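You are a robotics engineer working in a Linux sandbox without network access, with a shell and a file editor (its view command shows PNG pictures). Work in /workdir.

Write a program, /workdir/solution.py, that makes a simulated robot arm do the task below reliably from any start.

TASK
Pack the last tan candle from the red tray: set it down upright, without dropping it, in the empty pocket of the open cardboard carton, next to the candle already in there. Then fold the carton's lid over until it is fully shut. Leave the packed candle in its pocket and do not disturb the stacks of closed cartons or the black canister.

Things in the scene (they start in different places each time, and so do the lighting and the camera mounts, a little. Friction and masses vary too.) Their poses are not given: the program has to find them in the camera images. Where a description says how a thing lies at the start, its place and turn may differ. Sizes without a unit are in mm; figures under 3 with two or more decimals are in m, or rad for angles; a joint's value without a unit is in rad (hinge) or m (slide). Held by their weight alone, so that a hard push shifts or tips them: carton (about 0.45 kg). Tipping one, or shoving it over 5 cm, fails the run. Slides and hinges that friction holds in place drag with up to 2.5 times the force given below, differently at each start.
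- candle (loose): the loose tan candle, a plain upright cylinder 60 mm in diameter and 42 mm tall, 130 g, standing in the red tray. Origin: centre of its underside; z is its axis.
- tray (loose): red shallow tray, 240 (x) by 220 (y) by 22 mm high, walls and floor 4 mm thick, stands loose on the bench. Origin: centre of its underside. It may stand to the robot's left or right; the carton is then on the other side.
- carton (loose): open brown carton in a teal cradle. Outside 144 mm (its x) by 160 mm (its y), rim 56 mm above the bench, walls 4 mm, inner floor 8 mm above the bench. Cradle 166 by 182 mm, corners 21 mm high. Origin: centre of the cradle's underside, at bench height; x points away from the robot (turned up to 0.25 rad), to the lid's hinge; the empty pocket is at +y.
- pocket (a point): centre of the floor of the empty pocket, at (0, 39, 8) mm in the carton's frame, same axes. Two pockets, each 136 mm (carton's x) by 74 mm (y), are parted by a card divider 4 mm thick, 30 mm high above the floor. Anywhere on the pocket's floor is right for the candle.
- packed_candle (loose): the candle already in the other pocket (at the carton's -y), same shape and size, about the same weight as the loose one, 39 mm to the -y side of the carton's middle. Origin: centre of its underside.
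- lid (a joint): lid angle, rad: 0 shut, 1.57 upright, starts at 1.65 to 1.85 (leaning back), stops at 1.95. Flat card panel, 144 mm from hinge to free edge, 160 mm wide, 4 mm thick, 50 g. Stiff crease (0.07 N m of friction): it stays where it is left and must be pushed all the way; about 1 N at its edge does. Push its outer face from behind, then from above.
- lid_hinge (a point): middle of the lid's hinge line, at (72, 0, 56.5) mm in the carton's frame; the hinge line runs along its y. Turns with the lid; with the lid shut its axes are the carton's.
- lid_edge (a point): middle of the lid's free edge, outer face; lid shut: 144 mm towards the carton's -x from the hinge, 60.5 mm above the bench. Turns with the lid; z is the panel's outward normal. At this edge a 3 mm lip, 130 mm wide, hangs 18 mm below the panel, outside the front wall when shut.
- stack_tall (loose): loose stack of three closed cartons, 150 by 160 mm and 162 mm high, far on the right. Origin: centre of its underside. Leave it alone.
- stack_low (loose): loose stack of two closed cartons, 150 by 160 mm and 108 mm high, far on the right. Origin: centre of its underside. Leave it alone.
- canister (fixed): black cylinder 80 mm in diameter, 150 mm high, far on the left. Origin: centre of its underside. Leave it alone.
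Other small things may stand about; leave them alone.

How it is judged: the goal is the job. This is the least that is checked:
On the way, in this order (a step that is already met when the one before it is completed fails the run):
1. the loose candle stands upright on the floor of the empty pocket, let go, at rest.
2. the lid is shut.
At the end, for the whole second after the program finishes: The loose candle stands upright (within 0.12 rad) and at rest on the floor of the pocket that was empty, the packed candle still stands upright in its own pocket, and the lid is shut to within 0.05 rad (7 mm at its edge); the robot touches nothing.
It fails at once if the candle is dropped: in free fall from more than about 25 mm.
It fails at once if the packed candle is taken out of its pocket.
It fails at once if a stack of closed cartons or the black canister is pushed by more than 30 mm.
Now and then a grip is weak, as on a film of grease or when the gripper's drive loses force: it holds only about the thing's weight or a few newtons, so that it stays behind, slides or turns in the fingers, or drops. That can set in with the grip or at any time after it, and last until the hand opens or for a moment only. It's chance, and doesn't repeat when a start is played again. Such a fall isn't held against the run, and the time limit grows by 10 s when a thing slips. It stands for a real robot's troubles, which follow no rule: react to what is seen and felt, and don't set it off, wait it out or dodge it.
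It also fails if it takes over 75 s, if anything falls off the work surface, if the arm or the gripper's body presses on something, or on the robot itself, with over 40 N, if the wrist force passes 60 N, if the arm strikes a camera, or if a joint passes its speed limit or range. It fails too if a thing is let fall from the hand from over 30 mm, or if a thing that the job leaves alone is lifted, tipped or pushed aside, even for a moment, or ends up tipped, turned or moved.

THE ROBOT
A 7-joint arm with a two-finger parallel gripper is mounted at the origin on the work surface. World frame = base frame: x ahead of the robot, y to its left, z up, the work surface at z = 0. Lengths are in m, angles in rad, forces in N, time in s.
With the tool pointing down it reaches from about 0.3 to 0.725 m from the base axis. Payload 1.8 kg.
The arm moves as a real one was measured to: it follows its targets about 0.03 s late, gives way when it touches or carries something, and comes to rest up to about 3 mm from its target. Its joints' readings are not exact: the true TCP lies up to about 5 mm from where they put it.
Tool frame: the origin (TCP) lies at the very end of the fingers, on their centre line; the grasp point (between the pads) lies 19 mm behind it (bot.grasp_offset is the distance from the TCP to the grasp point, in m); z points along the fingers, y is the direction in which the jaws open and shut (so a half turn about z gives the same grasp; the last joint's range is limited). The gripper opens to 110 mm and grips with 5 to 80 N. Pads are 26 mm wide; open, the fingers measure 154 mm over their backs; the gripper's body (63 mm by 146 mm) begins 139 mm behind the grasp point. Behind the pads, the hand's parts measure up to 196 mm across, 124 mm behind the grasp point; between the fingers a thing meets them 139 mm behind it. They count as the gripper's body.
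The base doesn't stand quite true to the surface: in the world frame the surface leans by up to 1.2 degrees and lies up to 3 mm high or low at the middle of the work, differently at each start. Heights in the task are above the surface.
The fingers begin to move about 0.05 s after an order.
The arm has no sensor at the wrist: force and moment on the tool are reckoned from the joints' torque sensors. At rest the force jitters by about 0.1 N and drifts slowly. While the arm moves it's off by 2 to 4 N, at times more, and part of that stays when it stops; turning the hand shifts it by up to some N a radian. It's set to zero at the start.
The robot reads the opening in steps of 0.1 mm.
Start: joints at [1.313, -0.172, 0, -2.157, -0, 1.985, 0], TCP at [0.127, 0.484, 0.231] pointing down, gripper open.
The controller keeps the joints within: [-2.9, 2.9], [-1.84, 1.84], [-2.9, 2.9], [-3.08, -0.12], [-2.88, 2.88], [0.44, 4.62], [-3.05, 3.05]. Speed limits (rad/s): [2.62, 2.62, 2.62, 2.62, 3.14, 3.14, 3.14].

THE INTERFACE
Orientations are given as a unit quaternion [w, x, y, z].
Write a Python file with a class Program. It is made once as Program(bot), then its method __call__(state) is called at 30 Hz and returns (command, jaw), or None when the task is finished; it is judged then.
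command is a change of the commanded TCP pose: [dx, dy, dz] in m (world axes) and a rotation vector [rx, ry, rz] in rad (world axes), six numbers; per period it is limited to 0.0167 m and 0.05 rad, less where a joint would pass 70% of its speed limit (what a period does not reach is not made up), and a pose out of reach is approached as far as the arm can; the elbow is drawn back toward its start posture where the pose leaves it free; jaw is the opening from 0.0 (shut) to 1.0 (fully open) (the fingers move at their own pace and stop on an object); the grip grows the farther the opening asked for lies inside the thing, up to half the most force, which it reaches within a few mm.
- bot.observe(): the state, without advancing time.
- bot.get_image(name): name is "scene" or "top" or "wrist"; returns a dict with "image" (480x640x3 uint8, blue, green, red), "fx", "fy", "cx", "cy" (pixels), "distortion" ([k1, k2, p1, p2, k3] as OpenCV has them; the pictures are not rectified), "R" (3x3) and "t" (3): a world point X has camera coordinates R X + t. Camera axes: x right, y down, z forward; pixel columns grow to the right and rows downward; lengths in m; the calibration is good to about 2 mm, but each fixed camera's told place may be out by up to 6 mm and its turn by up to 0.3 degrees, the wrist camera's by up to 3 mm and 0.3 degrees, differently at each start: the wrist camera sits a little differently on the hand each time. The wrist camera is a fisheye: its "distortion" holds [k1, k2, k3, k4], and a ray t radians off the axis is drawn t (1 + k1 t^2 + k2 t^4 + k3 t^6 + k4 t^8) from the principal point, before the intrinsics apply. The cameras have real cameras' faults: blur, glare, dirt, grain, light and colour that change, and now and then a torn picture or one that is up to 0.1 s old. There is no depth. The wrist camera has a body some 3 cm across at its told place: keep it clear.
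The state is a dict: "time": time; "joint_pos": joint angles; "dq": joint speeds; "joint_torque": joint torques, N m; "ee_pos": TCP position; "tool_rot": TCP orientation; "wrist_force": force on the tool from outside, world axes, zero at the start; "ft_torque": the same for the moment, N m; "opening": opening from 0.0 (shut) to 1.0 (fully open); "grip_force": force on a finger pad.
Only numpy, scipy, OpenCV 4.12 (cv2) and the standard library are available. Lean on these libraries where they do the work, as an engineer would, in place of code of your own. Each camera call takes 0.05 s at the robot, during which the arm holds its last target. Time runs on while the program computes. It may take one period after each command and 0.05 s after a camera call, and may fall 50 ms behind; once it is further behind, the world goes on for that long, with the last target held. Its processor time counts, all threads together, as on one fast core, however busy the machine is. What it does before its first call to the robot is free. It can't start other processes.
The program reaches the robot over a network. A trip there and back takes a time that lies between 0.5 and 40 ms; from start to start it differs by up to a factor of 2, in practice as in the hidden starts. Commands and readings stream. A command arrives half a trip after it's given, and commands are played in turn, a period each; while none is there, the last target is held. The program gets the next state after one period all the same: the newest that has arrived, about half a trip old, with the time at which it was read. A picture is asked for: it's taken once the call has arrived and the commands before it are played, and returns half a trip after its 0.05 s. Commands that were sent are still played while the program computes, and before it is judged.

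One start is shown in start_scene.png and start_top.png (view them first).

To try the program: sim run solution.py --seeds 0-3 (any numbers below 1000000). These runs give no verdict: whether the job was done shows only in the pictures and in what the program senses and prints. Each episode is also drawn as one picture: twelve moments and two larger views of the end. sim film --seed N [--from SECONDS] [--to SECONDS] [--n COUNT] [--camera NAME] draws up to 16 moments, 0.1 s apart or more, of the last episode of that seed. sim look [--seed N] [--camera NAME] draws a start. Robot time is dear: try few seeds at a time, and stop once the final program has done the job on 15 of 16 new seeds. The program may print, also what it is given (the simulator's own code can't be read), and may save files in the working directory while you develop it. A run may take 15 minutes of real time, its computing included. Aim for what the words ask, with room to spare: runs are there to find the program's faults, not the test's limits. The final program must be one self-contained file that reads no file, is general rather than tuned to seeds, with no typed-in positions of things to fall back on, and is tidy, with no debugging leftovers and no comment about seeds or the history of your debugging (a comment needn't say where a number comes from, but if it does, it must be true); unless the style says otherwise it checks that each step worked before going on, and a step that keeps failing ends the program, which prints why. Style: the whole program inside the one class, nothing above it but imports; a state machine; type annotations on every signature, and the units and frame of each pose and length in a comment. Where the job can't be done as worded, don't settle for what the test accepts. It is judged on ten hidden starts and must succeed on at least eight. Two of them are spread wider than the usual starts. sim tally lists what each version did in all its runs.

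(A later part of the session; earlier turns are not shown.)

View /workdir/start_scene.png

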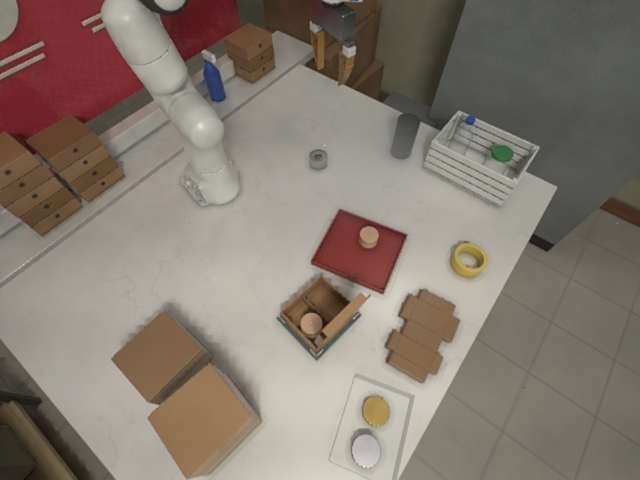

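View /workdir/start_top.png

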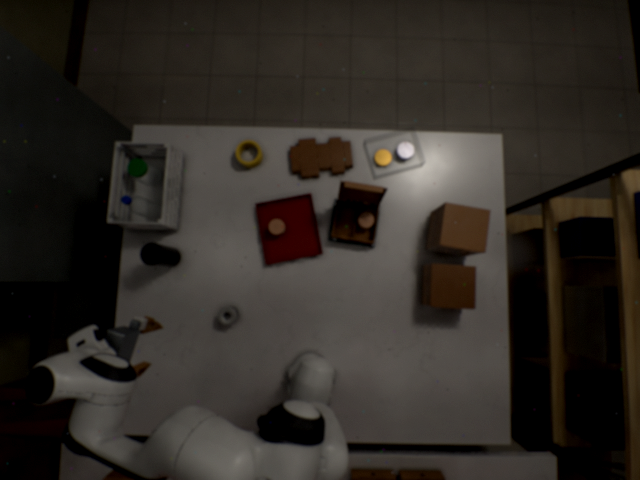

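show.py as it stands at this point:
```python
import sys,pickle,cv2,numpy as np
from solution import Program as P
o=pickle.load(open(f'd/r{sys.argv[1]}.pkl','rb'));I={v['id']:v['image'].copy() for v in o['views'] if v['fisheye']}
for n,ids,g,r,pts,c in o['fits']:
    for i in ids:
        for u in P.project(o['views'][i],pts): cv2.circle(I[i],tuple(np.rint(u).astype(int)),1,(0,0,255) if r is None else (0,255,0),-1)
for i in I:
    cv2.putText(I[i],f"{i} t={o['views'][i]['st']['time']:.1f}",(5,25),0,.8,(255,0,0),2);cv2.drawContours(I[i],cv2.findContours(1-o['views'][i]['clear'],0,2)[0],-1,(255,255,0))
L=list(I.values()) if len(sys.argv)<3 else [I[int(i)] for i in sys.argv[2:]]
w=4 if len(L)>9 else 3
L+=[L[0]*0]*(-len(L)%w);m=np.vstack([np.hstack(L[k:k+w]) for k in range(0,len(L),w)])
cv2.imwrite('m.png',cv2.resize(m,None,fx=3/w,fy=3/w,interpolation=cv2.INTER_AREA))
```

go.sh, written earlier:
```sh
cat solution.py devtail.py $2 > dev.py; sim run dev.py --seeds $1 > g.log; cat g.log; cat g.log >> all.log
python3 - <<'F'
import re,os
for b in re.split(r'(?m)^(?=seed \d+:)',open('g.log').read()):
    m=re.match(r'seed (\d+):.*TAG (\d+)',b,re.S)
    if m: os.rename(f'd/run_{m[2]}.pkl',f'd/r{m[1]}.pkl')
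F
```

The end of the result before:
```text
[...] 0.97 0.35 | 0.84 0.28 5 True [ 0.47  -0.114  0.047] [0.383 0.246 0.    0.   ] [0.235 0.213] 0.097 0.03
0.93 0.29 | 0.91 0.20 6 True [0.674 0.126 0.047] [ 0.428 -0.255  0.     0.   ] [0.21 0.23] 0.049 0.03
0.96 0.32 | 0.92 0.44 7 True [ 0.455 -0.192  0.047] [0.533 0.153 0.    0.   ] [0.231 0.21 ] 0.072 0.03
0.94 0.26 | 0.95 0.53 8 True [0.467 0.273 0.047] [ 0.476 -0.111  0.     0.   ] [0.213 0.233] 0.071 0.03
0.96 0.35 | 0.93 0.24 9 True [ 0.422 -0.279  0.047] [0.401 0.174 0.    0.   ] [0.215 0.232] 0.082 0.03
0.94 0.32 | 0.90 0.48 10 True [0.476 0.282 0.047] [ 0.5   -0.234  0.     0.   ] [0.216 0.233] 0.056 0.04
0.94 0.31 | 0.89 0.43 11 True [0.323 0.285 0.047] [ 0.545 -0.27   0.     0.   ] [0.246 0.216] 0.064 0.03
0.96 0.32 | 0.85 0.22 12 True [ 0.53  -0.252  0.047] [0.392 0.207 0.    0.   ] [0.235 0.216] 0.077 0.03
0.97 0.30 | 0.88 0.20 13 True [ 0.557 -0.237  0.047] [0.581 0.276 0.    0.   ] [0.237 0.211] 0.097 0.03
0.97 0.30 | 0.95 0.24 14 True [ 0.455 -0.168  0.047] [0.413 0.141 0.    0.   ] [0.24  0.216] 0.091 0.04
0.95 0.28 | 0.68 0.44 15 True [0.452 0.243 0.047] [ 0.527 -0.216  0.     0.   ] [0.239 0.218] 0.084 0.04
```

```bash
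cd /workdir; bash go.sh 0; python3 show.py 0
```

View /workdir/m.png

```text
seed 0: ran (51.03 s)
  peaks (forces smoothed over 0.04 s; joint_speed as a share of its limit): {'wrist_N': 8.09, 'joint_speed': 0.56}
  printed:
    [  3.5 s] fit_carton [2] [ 0.4532 -0.2019  0.0033 -0.2385  0.    ] d=[1.1715 1.0623 3.2549]
    [  5.5 s] fit_carton [2, 3, 4] [ 0.4532 -0.2013  0.0013 -0.2387  0.    ] d=[ 0.0249  0.6282 -1.9424]
    [  8.8 s] fit_candle [5, 6] [ 0.4959  0.3037  0.0459 -0.    ] d=[ 0.4372 -0.7609 -1.1412]
    [ 12.3 s] fit_candle [7] [ 0.4951  0.3055  0.1247 -0.    ] d=[ 1.5597 -0.5981  1.5236]
    [ 12.3 s] held [  3.1077   0.     -25.3198] -> [  1.6178   0.1182 -27.7406] open 56.7 F 32.0 yaw -1.65 lean 0.45
    [ 14.6 s] fit_candle [8] [ 0.4571 -0.1587  0.1264 -0.    ] d=[ 1.4553 -1.0918  0.7407]
    [ 14.6 s] held [  1.6178   0.1182 -27.7406] -> [  0.2801   0.6142 -29.2091] open 56.7 F 32.0 yaw -1.81 lean 0.45
    [ 14.6 s] fit_carton [9] [ 0.453  -0.1983  0.0007 -0.2325 -0.0002] d=[-0.1849  3.0428 -0.5787]
    [ 18.6 s] touch True after 15.6 tcp in carton [-4.7235 26.3221 20.1626]
    [ 22.2 s] fit_carton [10, 11] [ 0.4526 -0.2025  0.0014 -0.2395  0.0001] d=[-0.3654 -4.2501  0.6785]
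    [ 22.2 s] fit_candle [10, 11] [ 0.4583 -0.1641  0.0454  0.0001] d=[ 0.885   0.5072 -6.056 ]
    [ 22.2 s] fit_candle [10, 11] [ 0.4608 -0.243   0.0487  0.    ] d=[ 0.8674 -1.1109 -2.7406]
    [ 29.4 s] touch True after 17.2 tcp in carton [-36.7307  -0.8376  59.1001]
    [ 31.8 s] fit_lid [12, 13] None d=None
    [ 31.8 s] the lid is not seen shut
    [ 38.3 s] touch True after 16.9 tcp in carton [-36.0492  -0.9224  59.3274]
    [ 40.6 s] fit_lid [14, 15] None d=None
    [ 40.6 s] the lid is not seen shut
    [ 47.1 s] touch True after 17.2 tcp in carton [-35.9883  -0.8527  59.092 ]
    [ 49.5 s] fit_lid [16, 17] [ 0.4482 -0.206  -0.2422 -0.0288] d=[-4.4204 -3.4724 -2.6687]
    [ 49.5 s] candle packed and lid shut
    qmin [-0.52 -0.79 -0.38 -2.6  -0.65  1.53 -0.34] qmax [ 1.31  0.6   0.44 -1.51  0.05  2.45  2.61]
    TAG 415880
seed 0 drawn, picture: /workdir/pics/film_19_0.png
1 run
```

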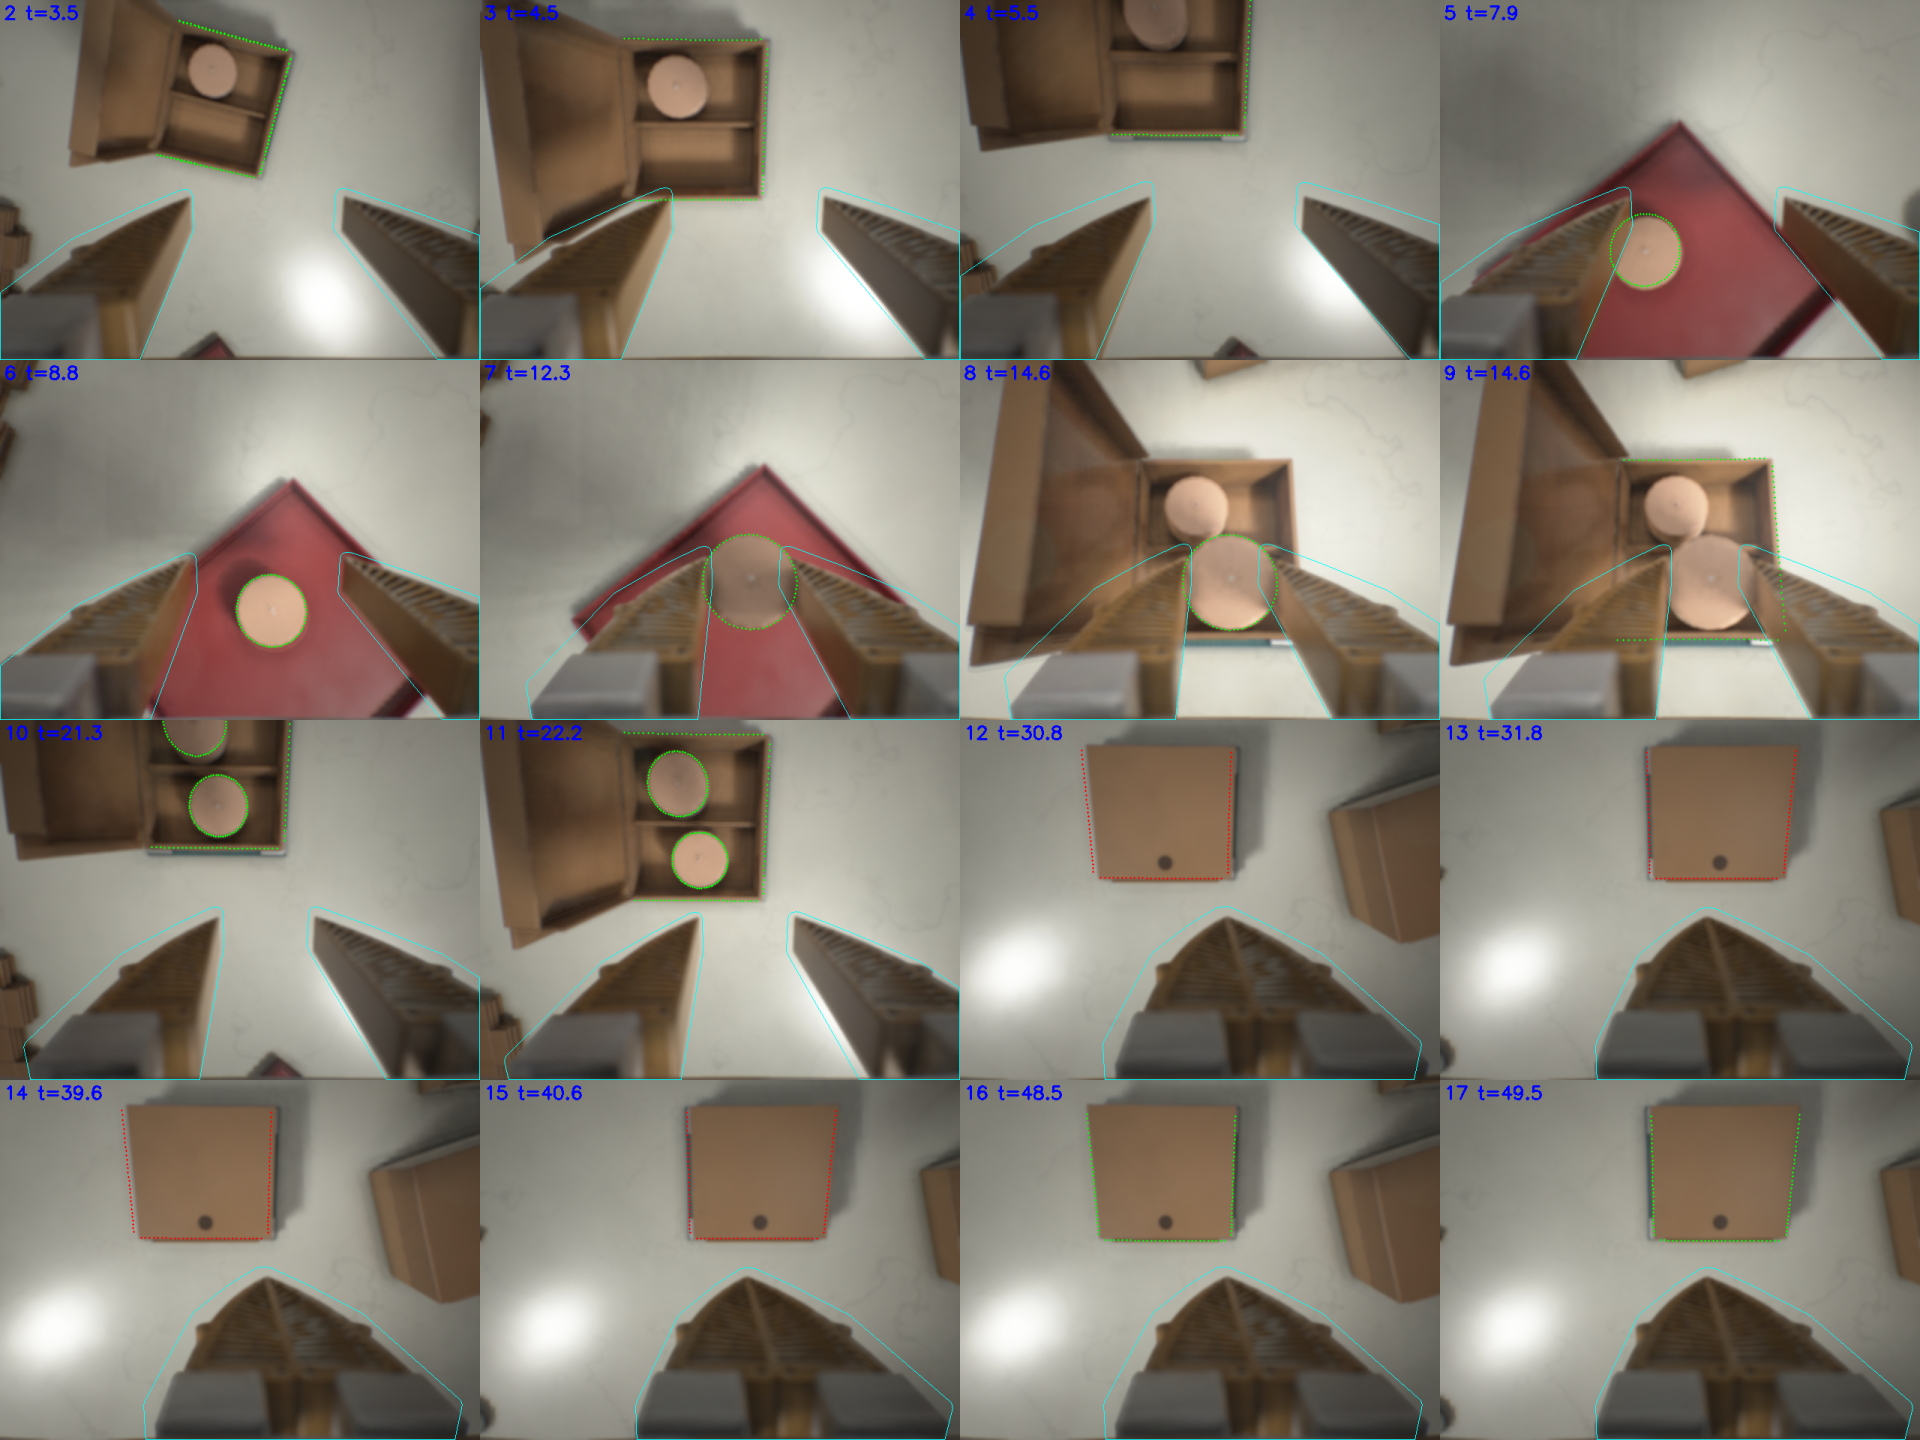

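```bash
cd /workdir; cat > lg.py <<'E'
import sys,pickle,numpy as np
np.set_printoptions(precision=1,suppress=True,linewidth=200)
L=pickle.load(open(f'd/r{sys.argv[1]}.pkl','rb'))['log'];a,b,k=map(float,sys.argv[2:5])
for r in L[(L[:,0]>=a)&(L[:,0]<=b)][::int(k)]: print('%.2f'%r[0],r[1:4]*1000,(r[1:4]-r[4:7])*1000,r[9:12],r[12:14])
E
python3 lg.py 0 10 12.4 3; echo; python3 lg.py 0 15.8 19.6 3;echo; python3 lg.py 0 25 29.7 4
python3 -c "
import pickle,cv2,numpy as np
V=pickle.load(open('d/r0.pkl','rb'))['views']
cv2.imwrite('m.png',cv2.resize(np.hstack([V[6]['image'][230:430,260:460],V[7]['image'][200:400,260:460],V[8]['image'][200:400,260:460],V[11]['image'][50:250,180:380]]),None,fx=2.5,fy=2.5,interpolation=2))"; sim film --seed 0 --from 10 --to 30 --n 16
```

View /workdir/m.png

```text
10.03 [496.3 295.8  37.6] [1.  0.2 6.7] [-2.6 -9.8  2. ] [82.  0.]
10.12 [496.4 295.7  31.5] [1.  0.2 7. ] [-1.  -7.8  3.3] [82.  0.]
10.22 [495.8 296.1  24.4] [0.5 0.6 2.4] [-1.5 -9.2  1.2] [82.  0.]
10.32 [495.9 296.2  20.6] [ 0.6  0.7 -1.2] [-1.1 -9.3  1.2] [82.  0.]
10.43 [496.4 296.2  21.4] [ 1.1  0.7 -0.5] [-0.9 -9.1  2.1] [82.  0.]
10.53 [496.5 296.5  22.4] [1.2 0.9 0.5] [-1.2 -8.6  1.9] [82.  0.]
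10.62 [496.1 296.3  22.3] [0.8 0.8 0.5] [-1.  -8.5  2. ] [82.  0.]
10.72 [495.6 295.9  21.7] [ 0.3  0.3 -0.1] [-1.  -8.7  2.3] [82.  0.]
10.82 [495.5 295.5  21.3] [ 0.1 -0.  -0.6] [-1.2 -8.7  2.3] [82.  0.]
10.93 [495.5 295.4  21.6] [ 0.1 -0.1 -0.3] [-1.2 -8.5  2.2] [81.  0.]
11.03 [495.4 295.5  21.9] [ 0.1 -0.   0. ] [-1.1 -8.4  2.1] [74.3  0. ]
11.12 [495.3 295.5  21.8] [ 0. -0. -0.] [-1.2 -8.5  1.9] [66.6  0. ]
11.22 [495.3 295.5  21.7] [-0.1 -0.  -0.1] [-0.7 -8.6  2.1] [58.7  5.4]
11.32 [495.3 295.5  21.7] [-0.  -0.1 -0.1] [-1.5 -8.6  1.6] [57.1 40. ]
11.43 [495.3 295.5  21.7] [-0.  -0.1 -0.1] [-1.5 -8.7  1.5] [57.1 40. ]
11.53 [495.3 295.5  21.7] [-0.  -0.1 -0.7] [-1.5 -8.7  1.5] [57.1 40. ]
11.62 [495.3 295.5  21.8] [-0.  -0.  -7.2] [-1.5 -8.6 -0.3] [57.1 40. ]
11.72 [496.2 296.3  25.3] [  0.8   0.8 -19.9] [-0.4 -8.5 -2.8] [57.1 40. ]
11.82 [496.6 296.2  41.2] [  1.3   0.7 -24. ] [-0.9 -8.5 -3.3] [57.1 40. ]
11.93 [496.4 296.2  67. ] [  1.1   0.7 -17.4] [ 0.2 -8.2  0.5] [56.7 32.1]
12.03 [495.8 296.3  89.4] [ 0.5  0.8 -7.5] [ -1.6 -10.1   0.8] [56.7 32. ]
12.12 [495.3 296.  100.8] [-0.1  0.5  0.6] [-1.1 -8.7  2. ] [56.7 32. ]
12.22 [495.  295.7 101.4] [-0.3  0.1  1.1] [-1.1 -8.3  0.2] [56.7 32. ]
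12.32 [494.4 294.8  99. ] [-0.9 -0.5 -1.3] [-2.1 -7.5 -0.5] [56.7 32. ]

15.82 [ 454.1 -171.4   99.8] [-0.8  0.  -0.5] [-2.5 -9.3 -1.2] [56.7 32. ]
15.92 [ 454.7 -171.8  100.4] [-0.1 -0.4  0.7] [-2.7 -8.8 -0.8] [56.7 32. ]
16.02 [ 454.9 -171.6  100.4] [ 0.  -0.1  4.8] [-2.7 -8.4 -0.6] [56.7 32. ]
16.12 [ 454.5 -171.3   98.1] [-0.4  0.1  9.8] [-3.  -8.2  0.9] [56.7 32. ]
16.22 [ 454.2 -171.4   90.1] [-0.7  0.1  9.8] [-2.7 -8.5  0.9] [56.7 32. ]
16.32 [ 454.  -171.4   79.7] [-0.9  0.   7.4] [-3.6 -8.5  0.5] [56.7 32. ]
16.42 [ 454.3 -171.3   71.4] [-0.5  0.1  7.1] [-3.5 -8.5 -0.3] [56.7 32. ]
16.52 [ 454.5 -171.4   64.7] [-0.4  0.1  8.4] [-1.7 -8.4  0. ] [56.7 32. ]
16.62 [ 454.2 -171.5   56.9] [-0.6 -0.   8.6] [-2.3 -8.1 -0. ] [56.7 32. ]
16.72 [ 454.2 -171.4   48.4] [-0.7 -0.   7.4] [-3.1 -7.4 -1.2] [56.7 32. ]
16.82 [ 454.3 -171.4   40.7] [-0.6  0.   3.7] [-2.2 -8.3 -1.9] [56.7 32. ]
16.92 [ 454.5 -171.4   36.2] [-0.4 -0.  -0.1] [-1.3 -8.9 -1.3] [56.7 32. ]
17.02 [ 454.8 -171.5   36.1] [-0.1 -0.  -0.2] [-1.8 -9.3 -0.3] [56.7 32. ]
17.12 [ 455.2 -171.4   36.6] [0.3 0.  0.3] [-1.5 -8.9  0.3] [56.7 32. ]
17.22 [ 455.2 -171.4   36.5] [0.3 0.  0.2] [-1.5 -8.9  0.2] [56.7 32. ]
17.32 [ 455.2 -171.5   36.5] [ 0.3 -0.   0.5] [-1.7 -9.1 -0.1] [56.7 32. ]
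17.42 [ 455.2 -171.5   36.5] [ 0.4 -0.   1.4] [-1.6 -9.2 -0.1] [56.7 32. ]
17.52 [ 455.1 -171.5   36.3] [ 0.2 -0.1  2.7] [-1.7 -9.5 -0. ] [56.7 32. ]
17.62 [ 454.4 -171.6   35.2] [-0.4 -0.2  3.1] [-2.4 -9.4 -0.9] [56.7 32. ]
17.72 [ 454.4 -171.5   33.2] [-0.4 -0.1  2.7] [-2.7 -8.6 -0.9] [56.7 32. ]
17.82 [ 454.5 -171.5   31.5] [-0.4 -0.1  2.4] [-3.  -8.2 -0.7] [56.7 32. ]
17.92 [ 454.5 -171.6   30.2] [-0.4 -0.2  2.6] [-2.7 -8.1 -0.8] [56.7 32. ]
18.02 [ 454.5 -171.6   28.8] [-0.3 -0.2  2.8] [-2.2 -8.3 -0.1] [56.7 32. ]
18.12 [ 454.5 -171.6   27.3] [-0.4 -0.1  2.7] [-1.8 -8.1  0. ] [56.7 32. ]
18.22 [ 454.5 -171.6   25.7] [-0.4 -0.1  2.6] [-2.3 -8.5 -0.4] [56.7 32. ]
18.32 [ 454.5 -171.6   24.2] [-0.4 -0.2  2.6] [-2.  -9.1 -0.4] [56.7 32. ]
18.42 [ 454.5 -171.6   22.7] [-0.4 -0.2  2.7] [-2.2 -9.4 -0.1] [56.7 32. ]
18.52 [ 454.4 -171.6   21.2] [-0.4 -0.1  2.7] [-1.9 -9.2  1.2] [56.7 32. ]
18.62 [ 454.6 -171.7   20.9] [-0.3 -0.2  2.3] [-2.4 -8.8  2.7] [56.7 32. ]
18.72 [ 454.6 -171.6   20.9] [-0.3 -0.2  2.3] [-2.5 -8.7  3.3] [56.3 40. ]
18.82 [ 454.6 -171.6   20.8] [-0.3 -0.2  2.3] [-2.8 -8.5  3.9] [56.5 35.7]
18.92 [ 454.6 -171.7   20.8] [-0.3 -0.2  2.2] [-1.7 -9.3  2. ] [60.4  0. ]
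19.02 [ 454.6 -171.9   20.7] [-0.3 -0.4  2.1] [-1.8 -9.6  1.8] [66.5  0. ]
19.12 [ 454.5 -171.9   20.6] [-0.3 -0.5  2. ] [-1.5 -9.4  1.9] [68.7  0. ]
19.22 [ 454.6 -171.8   20.6] [-0.3 -0.4  1. ] [-1.6 -9.2  1.8] [69.  0.]
19.32 [ 454.8 -171.7   20.7] [-0.1 -0.3 -4.9] [-1.9 -9.4  1.1] [69.  0.]
19.42 [ 456.4 -172.1   24.4] [  1.5  -0.6 -12.1] [-1.7 -9.  -0.9] [69.  0.]
19.52 [ 457.  -173.    36.6] [  2.1  -1.5 -11.9] [-1.  -8.3  0.9] [69.  0.]

25.01 [ 611.2 -241.5  198.8] [-0.8 -0.1 10.8] [ 3.5 -5.9 -1.2] [0.4 0. ]
25.14 [ 611.5 -241.6  182.9] [-0.4 -0.2  8.5] [ 3.4 -4.9 -1.2] [0.4 0. ]
25.27 [ 611.4 -241.5  171.6] [-0.6 -0.   1.4] [ 2.7 -5.2 -2. ] [0.4 0. ]
25.41 [ 611.8 -241.7  169.7] [-0.1 -0.3 -0.5] [ 3.2 -4.5 -1. ] [0.4 0. ]
25.54 [ 612.3 -241.9  171.1] [ 0.3 -0.5  0.9] [ 2.5 -4.7 -0.1] [0.4 0. ]
25.68 [ 612.2 -241.9  171. ] [ 5.  -1.6  0.2] [ 3.3 -4.8 -0.3] [0.4 0. ]
25.81 [ 605.4 -240.4  171.2] [13.7 -3.9 -1.7] [ 4.1 -5.3 -0.4] [0.4 0. ]
25.94 [ 587.1 -236.1  175. ] [13.3 -4.  -0.3] [ 4.  -5.6  0.2] [0.4 0. ]
26.07 [ 567.4 -231.   179.2] [11.6 -3.3  1.5] [ 3.7 -4.5  0.9] [0.4 0. ]
26.21 [ 551.9 -227.2  180.9] [14.1 -3.9  1.5] [ 4.4 -6.7 -0.4] [0.4 0.6]
26.34 [ 533.2 -222.7  182.1] [13.5 -3.8  3.6] [ 4.  -5.8 -1.4] [0.4 0.6]
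26.48 [ 514.8 -218.1  180.2] [12.8 -3.6  5.5] [ 3.4 -6.6  0.3] [0.4 0.6]
26.61 [ 497.3 -213.8  175.5] [12.1 -3.4  7.3] [ 3.3 -6.5  0.3] [0.4 0.6]
26.74 [ 480.3 -209.7  168. ] [10.9 -3.   9. ] [ 3.7 -6.2  0.7] [0.4 0.5]
26.88 [ 464.6 -205.8  157.8] [ 9.4 -2.6 10.3] [ 2.7 -6.5  0.9] [0.4 0.5]
27.01 [ 450.7 -202.3  145.2] [ 7.8 -2.1 11.3] [ 3.1 -4.7  1.3] [0.4 0.5]
27.14 [ 438.7 -199.3  130.8] [ 6.  -1.6 12.2] [ 3.2 -5.   0.7] [0.4 0.5]
27.27 [ 429.  -196.8  114.7] [ 4.  -1.  12.9] [ 3.9 -4.6 -0.2] [0.4 0.5]
27.41 [ 421.3 -194.8   98.4] [ 1.5 -0.3 13.4] [ 3.5 -4.2  1.1] [0.4 0.5]
27.54 [ 416.9 -193.8   81.9] [-1.2  0.3  4.9] [ 2.  -3.8  0.5] [0.4 0.4]
27.68 [ 416.9 -194.    75.5] [-1.1  0.  -1. ] [ 1.8 -3.9 -0.7] [0.4 0.3]
27.81 [ 418.4 -194.8   77.6] [ 0.4 -0.8  1.1] [ 1.8 -5.1 -0.1] [0.4 0. ]
27.94 [ 418.4 -194.9   77.7] [ 0.4 -0.9  1.3] [ 1.6 -4.7 -0.7] [0.4 0. ]
28.07 [ 418.4 -194.9   77.7] [ 0.4 -0.9  2.5] [ 1.7 -4.7 -0.5] [0.4 0. ]
28.21 [ 417.6 -194.7   76.8] [-0.4 -0.6  3.6] [ 1.5 -4.5 -0.8] [0.4 0. ]
28.34 [ 417.3 -194.6   74.8] [-0.7 -0.6  3.6] [ 2.1 -4.6  0.5] [0.4 0.4]
28.48 [ 417.1 -194.6   72.8] [-0.9 -0.5  3.6] [ 2.4 -4.6  0.3] [0.4 0.4]
28.61 [ 416.9 -194.6   70.9] [-1.1 -0.5  3.6] [ 2.8 -4.4  0.1] [0.4 0.4]
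28.74 [ 416.8 -194.5   68.8] [-1.3 -0.5  3.5] [ 2.9 -3.5  0.3] [0.4 0.4]
28.88 [ 416.8 -194.6   66.8] [-1.2 -0.6  3.5] [ 2.3 -3.3  0.4] [0.4 0.4]
29.01 [ 416.7 -194.6   64.8] [-1.3 -0.5  3.5] [ 2.5 -3.8  0.7] [0.4 0.4]
29.14 [ 416.6 -194.6   62.8] [-1.4 -0.5  3.5] [ 2.4 -4.5  0.8] [0.4 0.4]
29.27 [ 416.7 -194.6   61. ] [-1.3 -0.5  3.8] [ 1.8 -4.1  3.1] [0.4 2. ]
29.41 [ 416.7 -194.6   60.7] [-1.3 -0.5  5.5] [ 1.5 -4.2  4.6] [0.4 2.7]
29.54 [ 417.  -194.7   60.2] [-1.1 -0.7 -1.6] [ 1.  -3.9  6.6] [0.4 3.8]
29.68 [ 418.5 -195.5   65.6] [  0.4  -1.4 -20.5] [ 3.5 -4.9 -5.4] [0.4 0. ]
picture: /workdir/pics/part_0_0.png
```

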